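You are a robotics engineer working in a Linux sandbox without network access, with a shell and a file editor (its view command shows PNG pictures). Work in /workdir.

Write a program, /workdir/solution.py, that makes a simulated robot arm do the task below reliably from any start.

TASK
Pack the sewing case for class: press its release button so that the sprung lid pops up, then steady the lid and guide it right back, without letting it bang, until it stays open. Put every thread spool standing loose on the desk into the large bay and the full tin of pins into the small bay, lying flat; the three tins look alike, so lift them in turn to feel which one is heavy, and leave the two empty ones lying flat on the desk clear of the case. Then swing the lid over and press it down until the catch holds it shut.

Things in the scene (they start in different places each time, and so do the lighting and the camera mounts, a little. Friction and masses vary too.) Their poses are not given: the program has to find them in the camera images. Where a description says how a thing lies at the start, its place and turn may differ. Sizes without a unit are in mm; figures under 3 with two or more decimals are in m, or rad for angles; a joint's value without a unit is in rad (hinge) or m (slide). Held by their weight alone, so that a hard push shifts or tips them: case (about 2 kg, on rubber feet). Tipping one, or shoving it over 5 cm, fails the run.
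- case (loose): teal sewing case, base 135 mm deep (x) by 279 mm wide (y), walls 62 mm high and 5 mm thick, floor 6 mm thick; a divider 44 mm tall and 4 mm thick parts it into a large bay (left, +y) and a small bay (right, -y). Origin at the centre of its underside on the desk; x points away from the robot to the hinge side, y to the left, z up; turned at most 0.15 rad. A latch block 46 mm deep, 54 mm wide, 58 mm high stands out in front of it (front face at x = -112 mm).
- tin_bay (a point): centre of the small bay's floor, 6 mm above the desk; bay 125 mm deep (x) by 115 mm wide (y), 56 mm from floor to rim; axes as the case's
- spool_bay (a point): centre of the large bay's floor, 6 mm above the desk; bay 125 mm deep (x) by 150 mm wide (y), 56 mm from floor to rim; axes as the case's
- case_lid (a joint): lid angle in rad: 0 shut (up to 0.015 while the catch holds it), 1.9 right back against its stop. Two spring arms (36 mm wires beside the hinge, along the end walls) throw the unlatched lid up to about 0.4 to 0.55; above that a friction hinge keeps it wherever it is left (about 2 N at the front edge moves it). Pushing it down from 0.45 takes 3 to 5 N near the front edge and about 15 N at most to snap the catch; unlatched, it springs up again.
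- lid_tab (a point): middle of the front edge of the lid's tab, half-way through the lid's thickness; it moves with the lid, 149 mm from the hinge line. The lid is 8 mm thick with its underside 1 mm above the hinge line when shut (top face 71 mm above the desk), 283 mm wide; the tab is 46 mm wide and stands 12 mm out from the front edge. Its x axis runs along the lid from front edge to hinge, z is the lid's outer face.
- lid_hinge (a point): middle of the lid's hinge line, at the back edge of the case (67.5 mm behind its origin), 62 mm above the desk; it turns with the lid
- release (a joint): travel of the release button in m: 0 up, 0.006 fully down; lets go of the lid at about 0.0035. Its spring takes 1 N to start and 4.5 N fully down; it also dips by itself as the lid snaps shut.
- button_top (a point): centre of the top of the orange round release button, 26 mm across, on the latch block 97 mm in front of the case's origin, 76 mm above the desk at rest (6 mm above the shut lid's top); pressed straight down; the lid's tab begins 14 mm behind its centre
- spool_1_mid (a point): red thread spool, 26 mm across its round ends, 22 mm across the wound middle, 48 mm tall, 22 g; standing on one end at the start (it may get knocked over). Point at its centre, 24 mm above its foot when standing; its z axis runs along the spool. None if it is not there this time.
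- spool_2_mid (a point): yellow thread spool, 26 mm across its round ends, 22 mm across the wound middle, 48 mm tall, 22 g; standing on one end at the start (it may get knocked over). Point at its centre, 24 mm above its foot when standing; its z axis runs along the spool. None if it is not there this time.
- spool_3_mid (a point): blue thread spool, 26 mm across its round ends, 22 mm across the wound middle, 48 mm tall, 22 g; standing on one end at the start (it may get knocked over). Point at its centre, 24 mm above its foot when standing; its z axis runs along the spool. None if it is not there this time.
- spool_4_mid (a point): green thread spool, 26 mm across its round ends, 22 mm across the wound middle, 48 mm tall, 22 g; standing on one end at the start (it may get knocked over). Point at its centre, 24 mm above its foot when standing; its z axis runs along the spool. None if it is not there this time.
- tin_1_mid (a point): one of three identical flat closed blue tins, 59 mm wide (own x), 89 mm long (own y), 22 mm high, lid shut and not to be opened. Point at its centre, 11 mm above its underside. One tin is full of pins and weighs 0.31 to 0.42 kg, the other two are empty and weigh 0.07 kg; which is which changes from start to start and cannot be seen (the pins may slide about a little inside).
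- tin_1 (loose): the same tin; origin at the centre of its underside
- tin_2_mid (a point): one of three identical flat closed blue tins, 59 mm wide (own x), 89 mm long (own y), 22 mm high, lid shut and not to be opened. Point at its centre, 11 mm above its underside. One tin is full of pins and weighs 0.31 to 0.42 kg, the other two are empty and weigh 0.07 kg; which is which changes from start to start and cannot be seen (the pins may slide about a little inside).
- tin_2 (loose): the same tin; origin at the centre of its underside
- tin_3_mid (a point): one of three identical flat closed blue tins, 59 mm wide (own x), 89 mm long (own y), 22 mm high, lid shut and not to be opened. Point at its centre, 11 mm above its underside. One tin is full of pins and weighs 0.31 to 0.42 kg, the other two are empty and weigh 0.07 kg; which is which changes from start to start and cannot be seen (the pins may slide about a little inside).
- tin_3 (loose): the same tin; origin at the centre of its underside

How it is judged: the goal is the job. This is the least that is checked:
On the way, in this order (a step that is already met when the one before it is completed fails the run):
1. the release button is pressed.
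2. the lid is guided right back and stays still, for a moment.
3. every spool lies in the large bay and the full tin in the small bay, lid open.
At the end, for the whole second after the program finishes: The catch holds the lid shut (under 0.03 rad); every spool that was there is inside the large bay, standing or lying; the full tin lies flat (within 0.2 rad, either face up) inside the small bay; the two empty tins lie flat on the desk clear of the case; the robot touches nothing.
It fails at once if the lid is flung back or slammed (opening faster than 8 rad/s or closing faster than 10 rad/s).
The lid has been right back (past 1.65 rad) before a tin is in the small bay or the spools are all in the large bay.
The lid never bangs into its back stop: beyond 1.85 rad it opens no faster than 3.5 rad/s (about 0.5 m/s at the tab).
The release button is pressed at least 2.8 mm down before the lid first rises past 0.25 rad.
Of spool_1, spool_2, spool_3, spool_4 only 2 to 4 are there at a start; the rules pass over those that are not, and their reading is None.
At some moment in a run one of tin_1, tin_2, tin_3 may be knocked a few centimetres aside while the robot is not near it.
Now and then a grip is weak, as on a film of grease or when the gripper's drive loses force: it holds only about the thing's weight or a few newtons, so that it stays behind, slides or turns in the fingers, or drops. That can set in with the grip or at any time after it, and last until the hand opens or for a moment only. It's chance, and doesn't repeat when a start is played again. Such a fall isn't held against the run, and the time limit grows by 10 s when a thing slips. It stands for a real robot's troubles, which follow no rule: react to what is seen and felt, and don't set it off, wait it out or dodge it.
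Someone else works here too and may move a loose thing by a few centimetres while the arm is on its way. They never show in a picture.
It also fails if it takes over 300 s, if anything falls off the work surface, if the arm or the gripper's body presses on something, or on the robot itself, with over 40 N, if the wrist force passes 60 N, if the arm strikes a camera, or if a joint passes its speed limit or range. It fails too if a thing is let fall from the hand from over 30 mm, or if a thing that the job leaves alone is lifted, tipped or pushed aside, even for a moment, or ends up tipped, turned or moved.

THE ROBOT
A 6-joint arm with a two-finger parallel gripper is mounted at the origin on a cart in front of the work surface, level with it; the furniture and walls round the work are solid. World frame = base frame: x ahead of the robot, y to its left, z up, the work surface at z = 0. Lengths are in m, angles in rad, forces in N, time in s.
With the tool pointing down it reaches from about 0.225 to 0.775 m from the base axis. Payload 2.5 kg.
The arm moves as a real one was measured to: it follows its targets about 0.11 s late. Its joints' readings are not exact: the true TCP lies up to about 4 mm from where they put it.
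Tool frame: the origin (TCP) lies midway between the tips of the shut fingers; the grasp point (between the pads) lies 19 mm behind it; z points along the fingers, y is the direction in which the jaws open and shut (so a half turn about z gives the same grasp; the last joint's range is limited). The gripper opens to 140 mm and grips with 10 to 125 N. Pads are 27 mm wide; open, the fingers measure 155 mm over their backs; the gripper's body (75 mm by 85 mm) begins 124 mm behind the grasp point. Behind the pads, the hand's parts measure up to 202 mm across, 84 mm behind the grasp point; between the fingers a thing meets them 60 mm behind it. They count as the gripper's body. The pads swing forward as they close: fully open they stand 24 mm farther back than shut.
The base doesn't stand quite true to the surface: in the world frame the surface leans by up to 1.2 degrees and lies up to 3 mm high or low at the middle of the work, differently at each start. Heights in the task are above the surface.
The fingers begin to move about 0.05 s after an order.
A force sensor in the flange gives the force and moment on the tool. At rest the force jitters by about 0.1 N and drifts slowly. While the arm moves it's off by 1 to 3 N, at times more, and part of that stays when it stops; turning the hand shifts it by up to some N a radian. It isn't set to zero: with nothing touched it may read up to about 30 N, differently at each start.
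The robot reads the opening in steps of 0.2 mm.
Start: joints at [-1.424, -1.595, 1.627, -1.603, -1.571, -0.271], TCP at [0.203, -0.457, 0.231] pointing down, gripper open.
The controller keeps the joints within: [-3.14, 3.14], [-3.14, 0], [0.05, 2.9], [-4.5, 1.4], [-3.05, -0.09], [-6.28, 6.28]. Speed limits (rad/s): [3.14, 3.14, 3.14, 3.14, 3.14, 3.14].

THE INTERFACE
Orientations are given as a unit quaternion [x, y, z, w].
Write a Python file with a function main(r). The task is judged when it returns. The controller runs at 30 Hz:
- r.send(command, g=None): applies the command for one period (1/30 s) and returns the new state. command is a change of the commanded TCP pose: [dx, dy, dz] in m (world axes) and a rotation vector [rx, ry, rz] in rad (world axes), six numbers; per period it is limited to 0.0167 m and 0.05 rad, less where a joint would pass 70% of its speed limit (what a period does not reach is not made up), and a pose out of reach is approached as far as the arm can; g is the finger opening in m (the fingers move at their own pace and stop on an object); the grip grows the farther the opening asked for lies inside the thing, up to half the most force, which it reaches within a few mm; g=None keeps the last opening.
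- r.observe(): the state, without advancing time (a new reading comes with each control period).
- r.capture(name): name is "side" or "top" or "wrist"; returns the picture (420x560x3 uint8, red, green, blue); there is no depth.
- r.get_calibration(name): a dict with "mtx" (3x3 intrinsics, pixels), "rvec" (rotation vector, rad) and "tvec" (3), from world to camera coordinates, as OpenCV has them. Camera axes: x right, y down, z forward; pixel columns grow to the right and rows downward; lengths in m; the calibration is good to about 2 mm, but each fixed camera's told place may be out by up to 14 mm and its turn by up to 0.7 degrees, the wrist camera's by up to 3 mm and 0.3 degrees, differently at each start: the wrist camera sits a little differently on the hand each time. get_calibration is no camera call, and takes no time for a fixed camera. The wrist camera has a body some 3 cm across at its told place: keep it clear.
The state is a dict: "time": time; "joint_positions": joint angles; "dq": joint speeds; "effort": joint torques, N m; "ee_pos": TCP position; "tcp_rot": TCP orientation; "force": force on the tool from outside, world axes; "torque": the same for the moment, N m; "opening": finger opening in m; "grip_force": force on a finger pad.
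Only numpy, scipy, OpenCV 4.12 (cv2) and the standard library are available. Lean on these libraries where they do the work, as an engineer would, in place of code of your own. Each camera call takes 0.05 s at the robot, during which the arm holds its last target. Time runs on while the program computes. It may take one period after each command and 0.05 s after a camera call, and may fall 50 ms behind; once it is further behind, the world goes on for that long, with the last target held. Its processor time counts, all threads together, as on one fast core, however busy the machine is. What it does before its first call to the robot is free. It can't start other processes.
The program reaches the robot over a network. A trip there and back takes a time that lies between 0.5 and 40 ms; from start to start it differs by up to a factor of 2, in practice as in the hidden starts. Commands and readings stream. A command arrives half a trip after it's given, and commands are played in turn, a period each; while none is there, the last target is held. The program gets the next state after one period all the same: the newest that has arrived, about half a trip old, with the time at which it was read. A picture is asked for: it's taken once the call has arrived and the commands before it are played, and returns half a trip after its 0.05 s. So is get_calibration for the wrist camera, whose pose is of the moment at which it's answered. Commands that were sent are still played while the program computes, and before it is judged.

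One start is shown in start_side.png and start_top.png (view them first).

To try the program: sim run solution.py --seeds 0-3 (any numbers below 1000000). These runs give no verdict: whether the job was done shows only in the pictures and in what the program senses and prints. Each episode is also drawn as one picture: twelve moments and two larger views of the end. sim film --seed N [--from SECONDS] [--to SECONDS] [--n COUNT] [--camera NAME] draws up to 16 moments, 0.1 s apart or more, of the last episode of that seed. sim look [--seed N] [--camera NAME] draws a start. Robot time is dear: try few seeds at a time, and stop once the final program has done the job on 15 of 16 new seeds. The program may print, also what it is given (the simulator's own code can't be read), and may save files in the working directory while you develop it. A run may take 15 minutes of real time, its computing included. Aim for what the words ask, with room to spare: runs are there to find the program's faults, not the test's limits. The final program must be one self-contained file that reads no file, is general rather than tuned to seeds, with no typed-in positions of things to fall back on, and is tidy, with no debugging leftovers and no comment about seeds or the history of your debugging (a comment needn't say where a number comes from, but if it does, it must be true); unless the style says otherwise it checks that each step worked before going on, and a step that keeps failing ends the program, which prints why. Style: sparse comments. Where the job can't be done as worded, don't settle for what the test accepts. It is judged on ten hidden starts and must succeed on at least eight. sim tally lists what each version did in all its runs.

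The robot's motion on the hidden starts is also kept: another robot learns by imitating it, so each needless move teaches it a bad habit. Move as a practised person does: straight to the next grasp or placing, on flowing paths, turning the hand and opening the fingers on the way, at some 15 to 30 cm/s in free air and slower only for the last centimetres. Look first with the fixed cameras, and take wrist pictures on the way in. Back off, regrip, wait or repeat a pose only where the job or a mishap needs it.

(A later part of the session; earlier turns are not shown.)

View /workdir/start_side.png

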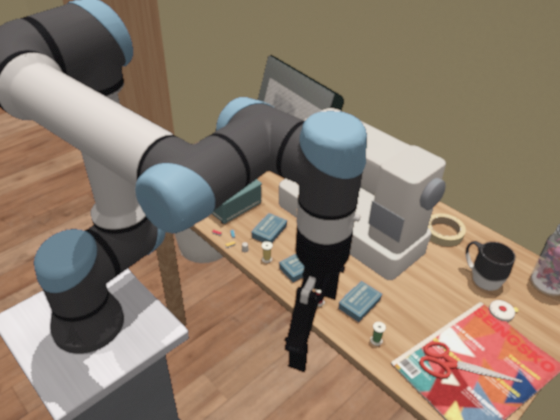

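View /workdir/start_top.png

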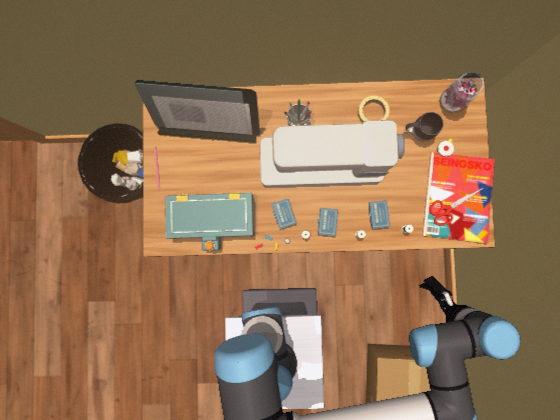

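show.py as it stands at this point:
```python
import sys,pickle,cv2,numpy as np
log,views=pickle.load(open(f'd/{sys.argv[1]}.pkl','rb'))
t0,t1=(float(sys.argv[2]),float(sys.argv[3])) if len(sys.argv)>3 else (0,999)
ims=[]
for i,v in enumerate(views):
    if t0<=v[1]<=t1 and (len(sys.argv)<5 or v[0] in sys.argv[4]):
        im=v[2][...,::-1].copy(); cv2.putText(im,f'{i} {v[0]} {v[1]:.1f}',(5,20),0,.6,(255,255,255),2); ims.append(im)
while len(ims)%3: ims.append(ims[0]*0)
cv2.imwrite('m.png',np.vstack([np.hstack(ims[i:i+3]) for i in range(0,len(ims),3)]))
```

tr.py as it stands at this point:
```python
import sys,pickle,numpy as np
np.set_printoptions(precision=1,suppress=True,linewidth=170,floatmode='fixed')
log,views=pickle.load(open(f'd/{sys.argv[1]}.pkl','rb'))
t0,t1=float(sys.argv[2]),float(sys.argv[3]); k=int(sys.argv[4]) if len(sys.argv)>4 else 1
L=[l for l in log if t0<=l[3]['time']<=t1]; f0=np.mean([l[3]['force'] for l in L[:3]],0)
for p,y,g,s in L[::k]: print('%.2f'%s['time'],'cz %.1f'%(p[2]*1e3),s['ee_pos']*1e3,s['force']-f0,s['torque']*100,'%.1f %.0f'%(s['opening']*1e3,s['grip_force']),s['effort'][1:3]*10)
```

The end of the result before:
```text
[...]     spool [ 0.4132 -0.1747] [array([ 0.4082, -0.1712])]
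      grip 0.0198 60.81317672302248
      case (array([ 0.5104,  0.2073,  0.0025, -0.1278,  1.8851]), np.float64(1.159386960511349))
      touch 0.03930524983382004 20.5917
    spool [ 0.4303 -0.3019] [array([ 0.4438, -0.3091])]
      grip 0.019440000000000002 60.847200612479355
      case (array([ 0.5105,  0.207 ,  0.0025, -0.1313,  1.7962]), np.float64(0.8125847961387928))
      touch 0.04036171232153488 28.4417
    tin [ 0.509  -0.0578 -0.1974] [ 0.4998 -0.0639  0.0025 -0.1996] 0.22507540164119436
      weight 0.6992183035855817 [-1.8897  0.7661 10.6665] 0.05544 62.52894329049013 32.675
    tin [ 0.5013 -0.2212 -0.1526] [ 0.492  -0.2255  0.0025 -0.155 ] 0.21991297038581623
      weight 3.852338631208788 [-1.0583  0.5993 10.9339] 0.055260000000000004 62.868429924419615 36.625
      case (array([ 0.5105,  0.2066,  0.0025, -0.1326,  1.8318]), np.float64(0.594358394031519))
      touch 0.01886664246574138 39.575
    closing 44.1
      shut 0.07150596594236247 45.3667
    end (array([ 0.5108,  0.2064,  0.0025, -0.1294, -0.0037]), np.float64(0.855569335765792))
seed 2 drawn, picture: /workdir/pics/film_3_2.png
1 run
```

View /workdir/pics/film_3_2.png

```bash
cd /workdir; python3 show.py 203592; for a in "3.7 7.0 2" "12.7 13.9" "31.3 32.8" "38.8 39.9" "42.4 45.9 2"; do echo; python3 tr.py 203592 $a; done
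```

View /workdir/m.png

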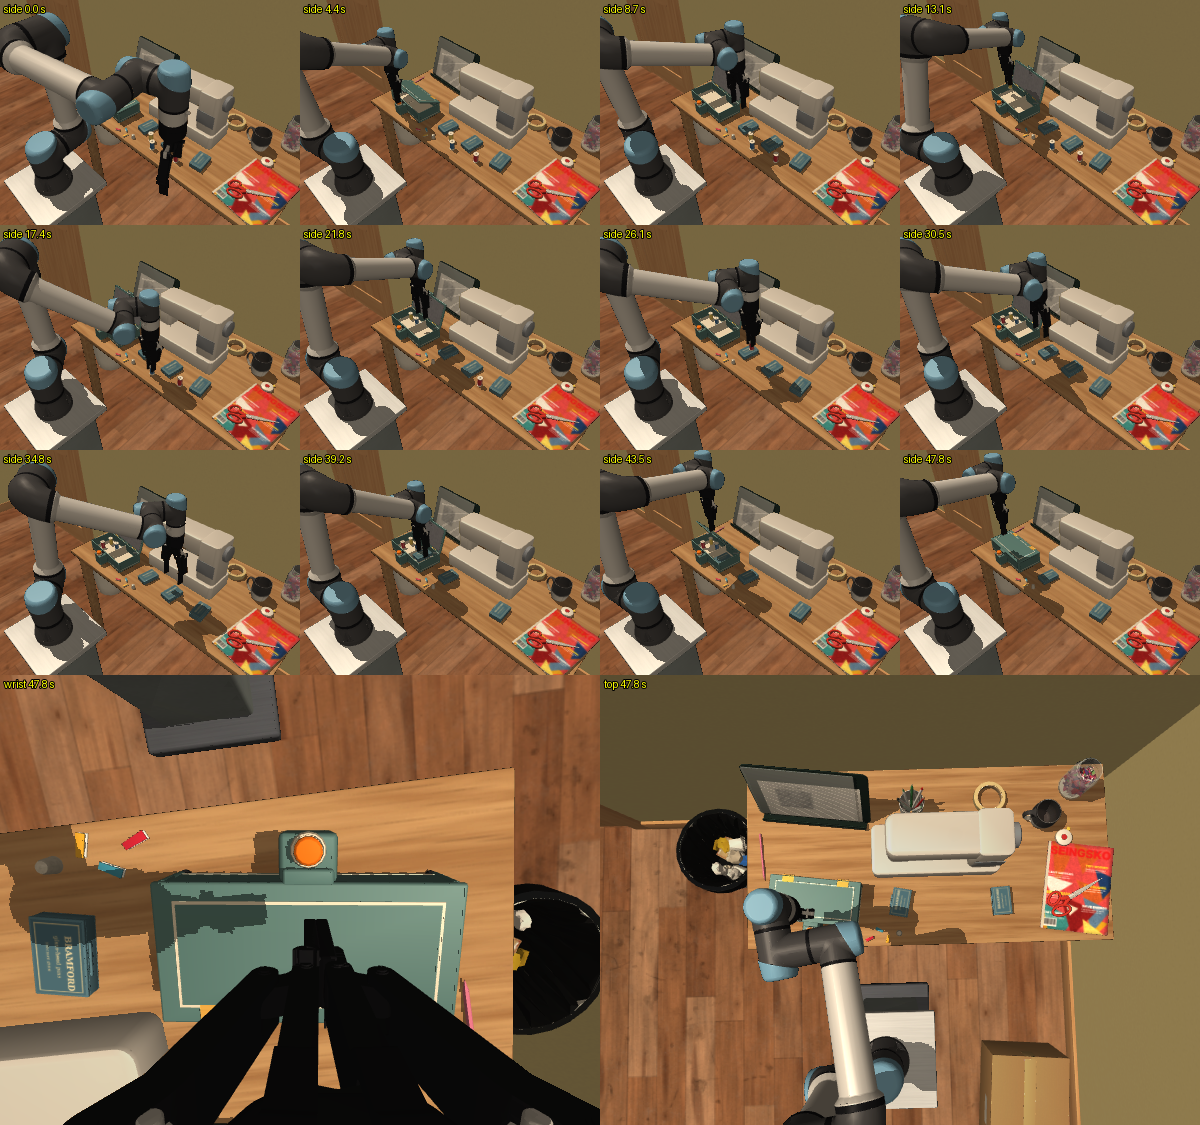

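```text

3.71 cz 81.7 [409.8 220.2  88.5] [-0.0 -0.2 -0.2] [-30.5   8.8   2.4] 0.0 0 [-221.2 -266.2]
3.77 cz 80.7 [408.7 219.9  84.0] [0.0 0.3 0.3] [-31.4   8.4   2.3] 0.0 0 [-223.9 -256.0]
3.84 cz 79.7 [408.3 219.9  81.8] [0.1 0.6 1.0] [-28.7   4.2   2.5] 0.0 0 [-213.5 -229.3]
3.91 cz 78.8 [408.2 219.9  80.5] [0.3 0.2 3.9] [-33.8  13.3   2.0] 0.0 1 [-195.7 -208.6]
3.98 cz 77.8 [408.2 219.9  79.6] [0.6 0.2 4.0] [-30.1   6.4   2.6] -0.0 2 [-192.9 -202.0]
4.04 cz 76.8 [408.2 219.9  78.7] [ 1.7 -0.4  4.4] [-25.7 -10.2   2.0] -0.0 2 [-190.4 -196.6]
4.11 cz 75.8 [408.2 219.9  77.8] [2.1 0.3 4.7] [-16.9 -34.2   3.7] -0.0 2 [-190.2 -193.6]
4.17 cz 74.8 [408.1 219.8  76.8] [2.0 0.2 3.4] [ -9.8 -65.0   3.1] -0.0 1 [-194.8 -194.2]
4.24 cz 73.9 [408.0 219.8  75.8] [1.8 0.6 4.7] [-13.8 -48.4   3.0] -0.0 2 [-190.4 -190.1]
4.31 cz 72.9 [408.0 219.8  74.9] [2.8 0.5 5.0] [-12.9 -55.5   3.4] -0.0 2 [-187.9 -186.6]
4.38 cz 75.5 [408.1 219.9  74.2] [-2.5 -0.5 20.5] [-51.8 133.0   2.5] 0.0 10 [-131.1 -156.8]
4.44 cz 75.5 [408.1 219.9  74.7] [0.2 0.3 6.5] [-36.9  36.8   1.9] -0.0 3 [-176.7 -188.5]
4.51 cz 76.1 [408.1 219.9  75.4] [-0.4  0.6  4.9] [-36.2  40.4   2.9] -0.0 2 [-191.5 -196.0]
4.58 cz 79.0 [408.1 219.9  75.9] [0.3 0.9 4.7] [-31.4  23.0   1.8] -0.0 2 [-207.1 -215.0]
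4.64 cz 85.3 [408.1 219.8  77.7] [ 1.3 -0.1  2.6] [-26.7  -8.2   3.0] -0.0 1 [-224.4 -234.9]
4.71 cz 92.7 [408.1 219.7  82.0] [ 0.8 -0.5 -0.1] [-29.6   7.7   0.3] -0.0 0 [-222.1 -248.0]
4.78 cz 99.9 [408.6 219.6  88.2] [ 1.6 -0.2 -0.6] [-31.3   8.7   1.8] -0.0 0 [-199.7 -239.0]
4.84 cz 106.1 [410.2 219.4  95.3] [0.3 0.9 0.3] [-29.1  11.1   3.0] -0.0 0 [-179.0 -234.3]
4.91 cz 109.9 [413.3 219.0 101.9] [-0.6 -0.1 -0.0] [-29.8  13.8   3.0] -0.0 0 [-159.0 -226.8]
4.97 cz 110.7 [418.3 218.4 107.0] [-0.3 -0.0  0.2] [-31.4   6.2   1.7] -0.0 0 [-170.5 -197.0]
5.10 cz 115.9 [425.8 217.2 110.6] [ 0.9 -0.6 -1.1] [-31.7   2.0   2.8] -0.0 0 [-246.6 -244.8]
5.17 cz 123.9 [427.6 216.9 113.3] [-0.1 -0.2 -1.3] [-29.9   9.1   4.4] -0.0 0 [-235.7 -281.1]
5.23 cz 132.0 [430.4 216.6 119.1] [-3.7  0.2 -1.2] [-32.7 132.6   1.4] -0.0 2 [-224.2 -279.9]
5.30 cz 139.8 [434.1 216.1 126.5] [-7.5 -0.3  1.1] [-55.8 246.8   0.1] -0.0 4 [-207.8 -266.7]
5.37 cz 147.2 [438.6 215.5 134.3] [-10.0  -0.2   3.0] [-74.6 333.1   1.5] -0.0 5 [-199.7 -263.9]
5.43 cz 154.3 [443.9 214.8 142.0] [-8.7 -0.8  4.0] [-71.7 291.8  -0.1] -0.0 4 [-200.3 -254.8]
5.50 cz 161.0 [449.6 214.1 149.4] [-9.9 -1.5  4.7] [-76.7 309.2  -0.5] -0.0 4 [-198.7 -251.9]
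5.57 cz 167.3 [455.7 213.3 156.5] [-9.7 -0.8  6.3] [-83.4 323.3  -1.0] -0.0 5 [-196.7 -247.3]
5.63 cz 173.2 [462.3 212.5 163.1] [-10.3  -1.6   7.3] [-85.7 337.1   2.0] -0.0 5 [-193.5 -241.5]
5.70 cz 178.5 [469.4 211.6 169.4] [-6.5 -0.9  6.7] [-57.4 247.5  -0.7] -0.0 4 [-206.5 -237.0]
5.77 cz 183.4 [476.9 210.7 175.1] [-4.9 -1.3  5.5] [-44.1 181.7   0.6] -0.0 3 [-221.2 -235.5]
5.83 cz 187.8 [484.6 209.8 180.3] [-3.8  0.2  3.7] [-38.4 142.1   2.5] -0.0 2 [-233.0 -235.2]
5.90 cz 191.7 [492.6 208.8 185.0] [-3.7  0.1  3.3] [-34.7 118.3   3.2] -0.0 2 [-244.0 -234.8]
5.97 cz 195.1 [500.9 207.7 189.2] [-3.2  0.4  2.7] [-33.9  99.0   3.0] -0.0 1 [-254.5 -234.7]
6.03 cz 197.8 [509.4 206.6 192.9] [-2.9  0.4  2.9] [-34.5  87.3   3.4] -0.0 1 [-264.1 -234.2]
6.10 cz 200.1 [518.1 205.5 196.1] [-2.3  0.1  1.6] [-34.1  76.1   1.1] -0.0 1 [-274.1 -234.0]
6.17 cz 201.7 [527.0 204.3 198.7] [-1.8 -0.2  2.1] [-30.6  67.5   0.9] -0.0 1 [-283.9 -233.8]
6.23 cz 202.8 [536.0 203.2 200.7] [-1.0 -0.3  1.7] [-32.7  60.8   0.3] -0.0 1 [-293.9 -233.3]
6.30 cz 203.3 [545.1 202.0 202.1] [-0.3 -0.7  1.2] [-27.9  53.8   2.4] -0.0 1 [-305.0 -233.8]
6.37 cz 203.3 [554.2 200.9 203.0] [-1.3  1.3  0.9] [-26.8  49.7   3.7] -0.0 1 [-317.2 -235.1]
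6.43 cz 202.6 [563.4 199.7 203.3] [-1.0  0.0  0.4] [-21.8  47.9   4.3] 0.0 1 [-329.7 -236.4]
6.50 cz 201.5 [572.6 198.5 202.9] [-1.2 -0.1  0.3] [-12.2  43.2   3.6] 0.0 1 [-352.0 -230.4]
6.57 cz 200.7 [580.9 197.5 202.0] [ 0.4  1.1 -0.4] [-2.9 29.2  4.2] 0.0 1 [-396.1 -211.7]
6.63 cz 200.0 [587.0 196.7 201.1] [-0.6  0.4  0.5] [ 1.1 25.4  4.7] 0.0 1 [-398.0 -218.0]
6.70 cz 199.2 [591.2 196.1 200.2] [ 0.2  0.7 -0.6] [ 0.4 32.7  3.0] 0.0 1 [-379.2 -233.8]
6.77 cz 198.4 [594.7 195.7 199.5] [ 0.5  1.0 -0.6] [-2.7 39.4  3.8] 0.0 1 [-374.6 -240.6]
6.83 cz 197.7 [597.6 195.4 198.7] [-7.3  1.2  4.4] [ 10.4 247.9   4.0] 0.0 4 [-353.1 -249.0]
6.90 cz 197.5 [600.4 195.0 198.2] [-6.1  1.0  4.2] [  2.4 208.8   3.8] 0.0 3 [-370.3 -226.8]
6.97 cz 197.5 [602.1 194.8 197.8] [-5.7  1.0  4.9] [  4.4 204.0   5.2] 0.0 3 [-370.3 -225.7]

12.78 cz 117.7 [547.1 292.6 119.4] [ 0.5  0.8 -1.0] [-13.6   0.5   4.0] 19.3 61 [-404.0 -191.8]
12.82 cz 115.1 [547.4 293.8 119.3] [-0.2 -0.3  0.1] [-19.9   1.7   3.1] 19.3 61 [-375.3 -181.2]
12.85 cz 111.7 [547.6 294.4 118.6] [-0.3 -0.5  1.0] [-21.4   2.9   2.7] 19.3 61 [-353.6 -178.2]
12.88 cz 107.4 [547.8 294.7 117.1] [ 0.3 -0.1  0.1] [-27.5   4.9   2.3] 19.3 61 [-343.6 -182.6]
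12.92 cz 102.5 [547.9 294.8 114.8] [-0.5 -1.0  0.6] [-27.4   3.9   1.9] 19.3 61 [-339.6 -181.9]
12.95 cz 97.6 [547.9 294.9 111.7] [ 0.9 -0.9  0.5] [-27.6   3.4   2.4] 19.3 61 [-340.5 -188.4]
12.98 cz 92.6 [548.0 295.0 107.9] [ 0.4 -1.7 -0.1] [-28.0   4.1   3.4] 19.3 61 [-350.4 -202.0]
13.02 cz 87.7 [547.9 295.0 103.5] [ 0.1 -0.4 -0.7] [-29.3   4.0   2.3] 19.3 61 [-360.6 -213.6]
13.05 cz 82.8 [547.9 294.9  98.8] [ 0.7 -0.3  0.0] [-29.3   4.5   2.0] 19.3 61 [-367.3 -220.3]
13.08 cz 77.9 [547.9 294.9  94.0] [ 0.2 -0.8 -0.7] [-29.6   3.8   3.0] 19.3 61 [-371.2 -223.2]
13.12 cz 73.0 [547.8 294.9  89.1] [-0.0 -0.7 -0.7] [-29.8   4.7   2.8] 19.3 61 [-374.1 -224.2]
13.15 cz 68.1 [547.8 294.9  84.1] [ 0.8 -0.9 -0.3] [-28.8   4.4   3.0] 19.3 61 [-376.4 -224.9]
13.18 cz 63.1 [547.8 294.9  79.3] [ 0.2 -1.2 -1.7] [-29.0   4.1   1.8] 19.3 61 [-374.7 -223.5]
13.22 cz 58.2 [547.8 294.9  74.4] [ 0.2 -1.1 -1.0] [-29.9   3.4   0.8] 19.3 61 [-375.8 -222.7]
13.25 cz 53.6 [547.8 294.9  69.5] [0.1 0.4 0.2] [-29.3   2.6   1.4] 19.3 61 [-377.6 -222.7]
13.28 cz 49.9 [547.8 294.9  64.6] [ 0.6  0.4 -0.8] [-27.6   3.4   2.1] 19.3 61 [-384.1 -226.6]
13.32 cz 47.0 [547.7 294.9  59.8] [ 0.7 -0.2 -1.3] [-29.8   5.3   2.1] 19.3 61 [-397.9 -236.3]
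13.35 cz 45.0 [547.7 294.9  55.5] [ 0.3 -1.0 -2.4] [-27.8   4.5   1.4] 19.3 61 [-411.1 -244.7]
13.38 cz 43.8 [547.6 294.8  51.8] [-0.2 -1.5 -2.0] [-29.0   4.7   3.2] 19.3 61 [-417.5 -248.6]
13.42 cz 43.1 [547.5 294.8  48.7] [-0.2 -1.3 -1.9] [-28.8   4.5   1.8] 19.3 61 [-425.6 -250.8]
13.45 cz 42.5 [547.5 294.8  46.4] [-0.7 -0.7 -1.6] [-29.9   3.0   1.8] 19.3 61 [-421.5 -245.8]
13.48 cz 41.8 [547.5 294.8  44.8] [-0.2 -0.6 -1.1] [-29.2   3.1   3.8] 19.3 61 [-410.3 -234.5]
13.52 cz 41.2 [547.6 294.8  43.7] [-0.2 -0.8 -0.8] [-29.2   3.0   2.4] 19.3 61 [-398.9 -226.3]
13.55 cz 40.5 [547.9 294.8  43.1] [-2.4 -3.1 14.9] [-112.7   75.2    4.2] 19.3 62 [-297.6 -164.4]
13.58 cz 43.1 [548.3 294.8  43.0] [-3.3 -3.7 19.5] [-116.0  110.3    0.8] 19.3 63 [-267.8 -146.3]
13.62 cz 43.1 [548.6 294.9  43.0] [-2.2 -2.4 16.8] [-93.1  95.2   1.9] 19.3 62 [-290.5 -170.5]
13.65 cz 43.1 [548.5 294.9  43.3] [ 1.1 -0.2  3.0] [-28.1   4.2   2.1] 20.2 42 [-335.1 -184.5]
13.68 cz 43.1 [548.2 294.8  43.2] [ 0.6 -0.6 -1.1] [-30.5   7.2   0.8] 27.2 0 [-394.8 -219.4]
13.72 cz 43.1 [548.0 294.8  43.1] [ 0.5 -0.9 -1.0] [-29.5   7.2   2.8] 35.3 0 [-389.6 -216.2]
13.75 cz 43.1 [547.9 294.8  43.1] [ 0.4 -0.6 -0.9] [-31.3   4.6   1.2] 41.2 0 [-386.0 -213.4]
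13.78 cz 43.1 [547.9 294.8  43.1] [ 0.8 -0.7 -1.2] [-29.8   4.9   3.4] 41.9 0 [-385.3 -213.3]
13.82 cz 43.8 [547.9 294.8  43.1] [ 0.8 -0.9 -0.9] [-29.5   5.8   0.3] 41.9 0 [-386.5 -214.8]
13.85 cz 44.9 [547.9 294.8  43.2] [ 0.6 -1.2 -1.3] [-29.6   5.1   1.4] 41.9 0 [-396.5 -223.2]
13.88 cz 47.1 [547.8 294.8  43.4] [ 0.6 -0.6 -1.5] [-29.9   6.1   1.2] 41.9 0 [-404.5 -230.0]

31.31 cz 32.3 [499.8 -64.2  48.7] [ 0.2 -0.2  0.2] [-30.0   7.9   1.4] 85.0 0 [-252.1 -210.6]
31.34 cz 27.3 [499.8 -64.1  43.7] [ 0.0 -0.3 -0.5] [-29.8   6.3   0.9] 85.0 0 [-253.7 -209.2]
31.38 cz 22.5 [499.8 -64.1  38.7] [-0.2  0.5  0.3] [-28.9   6.5   4.2] 85.0 0 [-255.4 -207.9]
31.41 cz 18.6 [499.8 -64.0  33.8] [-0.1  0.6  0.2] [-28.5   7.4   0.7] 85.0 0 [-261.4 -209.7]
31.44 cz 15.5 [499.8 -64.0  28.9] [ 1.3  0.2 -0.8] [-28.9   6.6   1.0] 85.0 0 [-277.0 -218.1]
31.48 cz 13.3 [499.8 -63.9  24.4] [ 0.2  1.2 -1.4] [-29.3   7.6  -0.1] 85.0 0 [-292.5 -226.0]
31.51 cz 12.2 [499.7 -63.9  20.5] [-0.2  0.8 -2.0] [-31.3   8.1   1.9] 85.0 0 [-304.2 -230.9]
31.54 cz 11.5 [499.6 -63.8  17.3] [-1.2  0.3 -2.0] [-29.7   7.2   4.0] 85.0 0 [-312.7 -233.7]
31.57 cz 11.5 [499.5 -63.8  14.9] [-0.4 -0.4 -1.8] [-29.2   6.4   1.3] 85.0 0 [-309.9 -229.4]
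31.61 cz 11.5 [499.5 -63.8  13.4] [-0.1  0.7 -1.5] [-31.0   5.3   1.5] 84.1 0 [-303.9 -222.7]
31.64 cz 11.5 [499.6 -63.8  12.5] [ 0.0  0.8 -0.8] [-28.4   7.1   1.7] 77.0 0 [-295.3 -216.6]
31.68 cz 11.5 [499.6 -63.9  11.9] [-0.3  0.7  0.1] [-29.6   6.6   2.3] 68.9 0 [-285.0 -209.0]
31.71 cz 11.5 [499.6 -63.9  11.7] [-0.1  0.7 -0.2] [-28.8   6.9   2.4] 60.7 0 [-277.7 -203.3]
31.74 cz 11.5 [500.2 -64.1  12.1] [2.1 0.0 7.0] [-26.6 -19.0   2.7] 55.4 63 [-106.4  -99.1]
31.77 cz 11.5 [500.3 -64.1  12.2] [-1.1  0.8  9.5] [-4.1 39.5  2.1] 55.4 63 [-223.3 -165.1]
31.81 cz 11.5 [500.3 -64.1  12.1] [-1.7  1.0 10.5] [ 6.2 57.9  6.0] 55.4 63 [-220.2 -162.9]
31.84 cz 11.5 [500.3 -64.1  12.2] [-1.8  0.9  9.9] [ 4.0 59.2  5.6] 55.4 63 [-220.8 -163.1]
31.88 cz 11.5 [500.3 -64.1  12.1] [-1.9  1.0  9.9] [ 7.3 57.6  4.0] 55.4 63 [-221.1 -163.3]
31.91 cz 11.5 [500.3 -64.1  12.2] [-1.9  1.2 10.0] [ 6.6 58.5  3.8] 55.4 63 [-221.4 -163.4]
31.94 cz 11.5 [500.3 -64.1  12.2] [-1.8  1.1 10.1] [ 6.4 59.3  5.9] 55.4 63 [-221.5 -163.4]
31.98 cz 12.2 [500.3 -64.1  12.2] [-1.6  1.0  9.9] [ 5.6 59.2  2.4] 55.4 63 [-223.3 -164.5]
32.01 cz 13.2 [500.3 -64.1  12.2] [-0.1  0.8  5.8] [-16.6   2.0   5.7] 55.4 63 [-243.2 -175.1]
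32.04 cz 15.3 [500.2 -64.0  12.3] [-0.1  0.6 -0.6] [-29.5   2.6   1.4] 55.4 62 [-284.4 -204.8]
32.08 cz 18.2 [499.8 -63.9  12.7] [-0.1  0.7 -2.7] [-30.6  10.4   1.9] 55.4 63 [-311.5 -230.2]
32.11 cz 21.5 [499.6 -63.8  13.7] [ 0.2  0.2 -3.1] [-29.4   7.9   2.2] 55.4 63 [-315.5 -233.5]
32.14 cz 24.7 [499.5 -63.8  15.5] [ 0.3  0.9 -2.2] [-28.8   9.2   1.4] 55.4 63 [-307.2 -228.2]
32.17 cz 27.7 [499.5 -63.8  18.0] [-0.4  1.4 -2.2] [-30.2   6.8   1.7] 55.4 63 [-292.7 -219.4]
32.21 cz 29.7 [499.6 -63.8  20.8] [-0.2  0.9 -1.9] [-29.6   8.7   1.8] 55.4 63 [-275.2 -208.2]
32.24 cz 30.8 [499.7 -63.9  23.7] [-0.3  0.7 -1.2] [-28.8   7.2   1.7] 55.4 63 [-254.5 -194.4]
32.27 cz 31.5 [499.8 -63.9  26.2] [ 0.3  1.2 -0.4] [-30.8   6.8   1.7] 55.4 63 [-237.7 -182.8]
32.31 cz 31.5 [499.9 -64.0  28.3] [ 0.6  0.6 -0.8] [-29.6   6.8   0.9] 55.4 63 [-235.6 -182.1]
32.34 cz 31.5 [500.0 -64.0  29.7] [ 0.3  0.9 -0.4] [-29.9   7.6   1.5] 55.4 63 [-235.4 -182.8]
32.38 cz 31.5 [500.0 -64.0  30.6] [ 0.1  1.0 -1.0] [-31.6   7.7   1.8] 55.4 63 [-244.6 -190.3]
32.41 cz 31.5 [499.9 -63.9  31.0] [-0.8  0.2 -1.4] [-29.0   7.0   1.2] 55.4 63 [-254.0 -197.7]
32.44 cz 31.5 [499.9 -63.9  31.3] [-0.9  0.7 -1.4] [-28.8   7.1   4.3] 55.4 63 [-260.0 -202.5]
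32.48 cz 31.5 [499.8 -63.9  31.4] [-1.1  0.5 -1.2] [-29.1   6.8   4.0] 55.4 63 [-263.3 -205.0]
32.51 cz 31.5 [499.8 -63.9  31.4] [-1.2  0.2 -1.6] [-30.1   6.9   3.3] 55.4 63 [-265.0 -206.4]
32.54 cz 31.5 [499.8 -63.9  31.4] [-1.2  0.4 -1.3] [-30.5   4.0   3.4] 55.4 63 [-265.9 -206.7]
32.58 cz 31.5 [499.8 -63.9  31.4] [-1.2  0.4 -1.3] [-29.5   5.9   3.4] 55.4 63 [-266.5 -207.1]
32.61 cz 31.5 [499.7 -63.9  31.4] [-1.2  0.3 -1.3] [-30.4   7.0   2.2] 55.4 63 [-266.6 -207.2]
32.64 cz 31.5 [499.7 -63.9  31.4] [-1.2  0.4 -1.5] [-28.3   5.6   2.8] 55.4 63 [-266.6 -207.2]
32.67 cz 31.5 [499.7 -63.9  31.4] [-1.0  0.4 -1.5] [-29.9   6.1   3.2] 55.4 63 [-266.6 -207.3]
32.77 cz 30.8 [499.7 -63.9  31.4] [-1.2  0.4 -1.4] [-29.1   6.8   3.6] 55.4 63 [-265.3 -206.3]
32.80 cz 29.8 [499.8 -63.9  31.4] [-1.3  0.3 -1.0] [-29.4   7.6   4.6] 55.4 63 [-255.0 -198.4]

38.81 cz 96.6 [500.3 129.5 103.4] [ 0.7  0.6 -0.3] [-20.6   2.8   1.7] 55.3 63 [-247.2 -194.1]
38.84 cz 92.1 [500.3 129.8 101.8] [-0.8 -0.1 -0.1] [-22.8   2.9   3.2] 55.3 63 [-242.6 -194.5]
38.88 cz 87.2 [500.4 130.0  99.5] [ 0.1 -0.5  0.4] [-26.8   2.5   2.6] 55.3 63 [-239.8 -191.8]
38.91 cz 82.2 [500.5 130.0  96.2] [-0.2 -0.5 -0.0] [-28.4   0.4   2.2] 55.3 63 [-245.0 -199.2]
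38.94 cz 77.2 [500.5 130.1  92.3] [ 0.3 -0.7  0.0] [-28.3   1.7   0.9] 55.3 63 [-254.1 -211.5]
38.98 cz 72.3 [500.4 130.1  87.9] [-0.1 -0.6 -0.9] [-28.4   3.0   3.9] 55.3 63 [-264.9 -222.3]
39.01 cz 67.3 [500.4 130.1  83.2] [-0.2 -0.1 -0.6] [-28.4   3.7   3.6] 55.3 63 [-272.2 -228.4]
39.04 cz 62.3 [500.3 130.1  78.3] [-0.3 -0.7 -1.0] [-28.9   2.3   3.5] 55.3 63 [-276.6 -231.0]
39.08 cz 57.4 [500.3 130.1  73.4] [-0.3 -0.4 -1.2] [-29.8   2.4   2.0] 55.3 63 [-279.3 -231.4]
39.11 cz 52.4 [500.3 130.1  68.4] [ 0.1 -0.8 -2.0] [-29.3   4.9   3.3] 55.3 63 [-281.2 -231.0]
39.14 cz 47.4 [500.3 130.1  63.5] [-0.2  0.0 -1.2] [-29.2   3.4   2.1] 55.3 63 [-282.6 -230.0]
39.17 cz 42.4 [500.2 130.1  58.5] [-0.6 -0.6 -0.8] [-28.2   3.8   3.0] 55.3 63 [-283.9 -228.8]
39.21 cz 37.6 [500.2 130.1  53.5] [-0.6 -0.3 -0.9] [-28.8   4.5   1.9] 55.3 63 [-285.3 -227.7]
39.24 cz 33.4 [500.2 130.1  48.6] [-0.8 -0.2 -1.4] [-28.5   0.5   3.3] 55.3 63 [-289.3 -228.3]
39.27 cz 30.1 [500.2 130.1  43.7] [-0.3 -0.5 -2.2] [-26.6   2.1   3.2] 55.3 63 [-302.9 -236.3]
39.31 cz 27.7 [500.1 130.1  39.1] [-0.1 -0.8 -1.6] [-27.5   1.0   1.9] 55.3 63 [-318.4 -245.5]
39.34 cz 26.2 [500.0 130.1  35.0] [ 0.0 -0.8 -1.4] [-27.3   3.4   2.3] 55.3 63 [-330.2 -251.4]
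39.38 cz 25.4 [499.9 130.0  31.6] [ 0.5 -0.8 -1.9] [-29.6   4.8   3.0] 55.3 63 [-338.6 -254.6]
39.41 cz 24.7 [499.8 130.0  29.0] [-0.6 -0.6 -1.9] [-26.8   3.1   3.4] 55.3 63 [-337.5 -251.1]
39.44 cz 24.0 [499.9 130.0  27.2] [ 0.5  0.1 -2.4] [-28.7   4.6   2.8] 55.3 63 [-325.6 -241.5]
39.48 cz 23.4 [499.9 130.0  25.9] [-0.0 -0.3 -2.2] [-30.6   2.5   3.2] 55.3 63 [-317.5 -228.9]
39.51 cz 22.7 [500.0 130.0  24.9] [ 0.4 -0.6 -1.9] [-30.2   3.5   0.5] 55.3 63 [-309.1 -225.8]
39.54 cz 22.0 [500.0 130.1  24.1] [-0.0 -0.3 -1.4] [-30.0   1.1   2.3] 55.3 63 [-304.4 -221.6]
39.58 cz 21.4 [500.1 130.1  23.4] [-4.3 -1.5 13.2] [-17.8 114.8   5.8] 55.3 64 [-274.1 -199.4]
39.61 cz 23.4 [500.6 130.1  23.2] [-3.6 -0.9 20.1] [ -6.9 109.2   6.0] 55.3 65 [-204.7 -146.3]
39.64 cz 23.4 [501.0 130.1  23.2] [-2.6 -0.9 17.8] [-8.0 87.3  4.3] 55.3 64 [-226.5 -154.9]
39.67 cz 23.4 [500.9 130.1  23.4] [ 0.9 -0.8  1.0] [-32.8 -16.0   2.5] 56.2 47 [-259.1 -178.3]
39.71 cz 23.4 [500.3 130.1  23.2] [-0.1 -0.7  2.8] [-31.3   8.1   3.8] 63.2 0 [-288.5 -214.2]
39.74 cz 23.4 [500.2 130.1  23.2] [-0.3 -0.7  2.7] [-30.4   5.1   2.2] 70.4 0 [-280.0 -203.6]
39.77 cz 23.4 [500.1 130.1  23.3] [-0.0 -0.6  2.7] [-29.6   5.5   2.5] 71.8 0 [-278.9 -200.9]
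39.81 cz 23.4 [500.1 130.1  23.3] [-0.4 -0.3  2.8] [-30.8   2.8   3.0] 72.0 0 [-279.6 -201.0]
39.84 cz 24.0 [500.1 130.1  23.3] [-0.5 -0.4  2.3] [-31.3   5.2   3.1] 72.0 0 [-281.9 -202.7]
39.88 cz 25.2 [500.1 130.1  23.4] [-0.1 -0.2  2.3] [-30.8   6.8   2.7] 72.0 0 [-292.8 -210.6]

42.40 cz 190.0 [656.3 187.7 189.4] [ 0.3 -0.1  0.7] [-30.4  -8.2  -0.3] 0.0 0 [-490.0 -194.0]
42.47 cz 192.3 [651.4 188.2 189.5] [-0.6 -0.1 -0.6] [-32.2  -9.3   2.0] 0.0 0 [-493.6 -206.7]
42.53 cz 194.9 [643.6 189.2 190.8] [-0.9  1.2 -1.3] [-31.2 -37.3   2.7] 0.0 1 [-456.1 -236.2]
42.60 cz 197.0 [635.0 190.3 193.5] [ 1.6 -0.2  2.1] [-55.5 -69.3   2.7] -0.0 1 [-401.4 -207.1]
42.67 cz 198.5 [625.6 191.6 195.9] [ 0.2 -1.2  1.9] [-55.3 -59.9   3.2] -0.0 1 [-389.1 -210.6]
42.73 cz 199.4 [615.9 192.8 197.8] [0.0 0.2 1.4] [-52.6 -50.4   2.5] -0.0 1 [-380.0 -213.2]
42.80 cz 199.7 [606.0 194.1 199.0] [0.2 0.5 1.6] [-50.5 -44.0   3.6] -0.0 1 [-370.8 -214.8]
42.87 cz 199.2 [596.1 195.4 199.7] [ 0.8 -0.6  1.8] [-50.4 -49.5   3.4] -0.0 1 [-361.0 -215.2]
42.93 cz 198.0 [586.3 196.7 199.7] [ 0.5 -0.4  1.4] [-52.1 -42.4   2.5] -0.0 1 [-347.7 -212.8]
43.00 cz 196.1 [576.4 197.9 199.0] [-0.2  0.0  1.9] [-49.2 -38.8   1.8] -0.0 1 [-337.1 -213.7]
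43.07 cz 193.4 [566.6 199.2 197.5] [-0.8  0.1  2.4] [-43.9 -31.7   3.2] -0.0 1 [-326.5 -214.5]
43.13 cz 190.0 [557.0 200.5 195.3] [-0.3 -0.2  2.8] [-42.6 -27.0   2.4] -0.0 1 [-315.5 -215.1]
43.20 cz 185.9 [547.5 201.7 192.4] [-0.7  0.5  2.6] [-39.5 -19.3   3.7] -0.0 1 [-304.5 -215.7]
43.27 cz 181.2 [538.3 202.9 188.7] [-0.5  0.7  2.7] [-36.0 -12.8   1.3] -0.0 1 [-296.0 -217.2]
43.33 cz 175.8 [529.3 204.0 184.4] [-0.9  1.2  2.6] [-30.9  -6.2   3.3] -0.0 1 [-285.9 -217.5]
43.40 cz 169.8 [520.7 205.2 179.4] [-0.5  0.9  2.1] [-27.4  -3.0   2.9] -0.0 1 [-277.5 -218.8]
43.47 cz 163.2 [512.6 206.2 173.8] [-0.8  1.4  3.4] [-21.2   2.1   1.8] -0.0 1 [-269.5 -220.0]
43.53 cz 156.1 [504.8 207.2 167.6] [-1.9  0.8  2.9] [-16.9   4.6   2.6] -0.0 1 [-262.4 -220.9]
43.60 cz 148.4 [497.5 208.2 160.8] [-1.7  0.9  2.0] [-13.9   6.7   3.4] 0.0 1 [-255.9 -221.8]
43.67 cz 140.3 [490.8 209.1 153.4] [-1.5  1.3  1.7] [-7.0  6.0  2.8] 0.0 1 [-250.2 -222.5]
43.73 cz 131.8 [484.6 209.9 145.6] [-1.4  1.9  1.9] [-0.0  6.8  2.2] 0.0 1 [-245.5 -222.9]
43.80 cz 122.9 [479.1 210.6 137.4] [-0.9  2.3  1.4] [1.2 1.2 0.9] 0.0 1 [-241.3 -223.1]
43.87 cz 113.7 [474.3 211.3 128.8] [-1.1  1.7  5.1] [ 9.6 -3.2  1.0] 0.0 2 [-219.4 -205.2]
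43.93 cz 104.3 [470.1 211.9 120.0] [-0.9  1.4  4.5] [22.0  9.1  0.9] 0.0 2 [-216.2 -205.1]
44.00 cz 95.6 [466.5 212.4 110.7] [-1.7  1.6  5.5] [43.2 11.2 -0.3] 0.0 2 [-214.7 -208.5]
44.07 cz 90.2 [463.7 212.8 101.8] [-0.3  3.1  4.2] [ 67.7 -20.2  -1.0] 0.0 2 [-233.5 -230.1]
44.13 cz 88.3 [461.9 213.1  94.7] [1.2 3.5 3.4] [ 85.3 -78.3  -2.6] 0.0 2 [-248.7 -232.3]
44.20 cz 87.5 [461.0 213.2  90.7] [1.8 3.4 3.8] [ 83.5 -96.7  -3.5] 0.0 2 [-246.4 -216.7]
44.27 cz 86.7 [460.8 213.3  89.0] [1.3 4.1 4.7] [ 85.8 -83.0  -2.6] 0.0 2 [-234.3 -192.9]
44.33 cz 85.9 [460.7 213.3  87.9] [0.9 4.3 4.7] [ 89.2 -72.9  -3.1] 0.0 2 [-231.6 -187.2]
44.40 cz 85.1 [460.5 213.4  87.0] [0.1 4.2 4.8] [ 89.3 -62.1  -2.4] 0.0 2 [-230.6 -185.9]
44.47 cz 84.3 [460.4 213.4  86.2] [-0.1  4.0  5.0] [ 91.9 -52.3  -1.6] 0.0 2 [-230.4 -185.9]
44.53 cz 83.6 [460.3 213.4  85.4] [-0.1  3.7  5.2] [ 96.1 -47.3  -2.9] 0.0 2 [-230.3 -186.2]
44.60 cz 82.8 [460.3 213.4  84.6] [-0.0  4.8  5.5] [100.5 -39.5  -2.6] 0.0 3 [-230.1 -186.2]
44.67 cz 82.0 [460.2 213.5  83.9] [-1.7  5.0  9.5] [93.9 20.1 -1.5] 0.0 5 [-208.1 -172.6]
44.73 cz 81.2 [460.2 213.5  83.3] [-2.0  4.5  8.7] [89.0 31.7  0.7] 0.0 4 [-202.6 -170.2]
44.80 cz 80.4 [460.1 213.5  82.4] [-1.8  4.7 10.4] [100.7  22.8  -1.3] 0.0 5 [-218.8 -178.0]
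44.87 cz 79.6 [460.0 213.5  81.6] [-3.1  5.0 13.1] [101.3  52.5   0.3] 0.0 6 [-204.5 -169.6]
44.93 cz 78.8 [459.9 213.6  80.8] [-2.9  3.7 12.3] [104.9  50.8  -2.2] 0.0 6 [-206.5 -170.8]
45.00 cz 78.0 [459.9 213.6  80.1] [-3.1  3.9 13.2] [103.4  62.5  -2.2] 0.0 6 [-200.3 -168.6]
45.07 cz 77.2 [459.8 213.6  79.3] [-2.5  4.6 10.5] [104.4  28.3  -1.1] 0.0 6 [-197.1 -174.0]
45.13 cz 76.4 [459.7 213.5  78.5] [0.1 4.0 4.9] [ 73.2 -32.3  -1.7] 0.0 3 [-248.3 -190.5]
45.20 cz 75.6 [459.6 213.5  77.5] [-0.3  3.9  5.6] [ 84.1 -36.9  -1.2] 0.0 3 [-230.8 -184.7]
45.27 cz 74.8 [459.6 213.5  76.7] [-1.0  3.9  5.9] [ 87.6 -34.0   3.0] 0.0 3 [-227.0 -181.8]
45.33 cz 74.0 [459.6 213.5  76.1] [-5.8  3.1 18.7] [ 61.5 127.4   2.7] 0.0 9 [-171.1 -149.6]
45.40 cz 77.0 [459.7 213.6  75.9] [-9.9  2.3 28.7] [ 26.6 278.2   3.2] 0.0 14 [-124.1 -135.5]
45.47 cz 78.8 [459.6 213.7  76.5] [-3.4  2.1  5.2] [18.6 53.0  4.3] 0.0 3 [-225.1 -195.4]
45.53 cz 83.9 [459.6 213.6  77.8] [-1.4  0.2 -0.9] [-29.3   5.1   1.9] 0.0 0 [-287.8 -237.1]
45.60 cz 92.5 [459.4 213.5  81.1] [-1.5  0.2 -1.3] [-30.7   5.2   2.4] 0.0 0 [-292.7 -254.6]
45.67 cz 102.3 [459.4 213.5  87.5] [-1.3  0.0 -1.5] [-29.1   4.8  -0.2] 0.0 0 [-280.9 -250.3]
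45.73 cz 112.2 [459.5 213.5  96.2] [-1.4  0.4 -1.0] [-30.2   2.3   3.0] 0.0 0 [-259.5 -233.6]
45.80 cz 122.0 [459.6 213.6 105.8] [-2.8  1.4 -0.2] [-32.0   4.0   2.4] 0.0 0 [-250.3 -228.8]
45.87 cz 131.8 [459.7 213.6 115.6] [-1.7  0.4  0.4] [-28.3   5.4   2.4] 0.0 0 [-246.5 -229.2]
```

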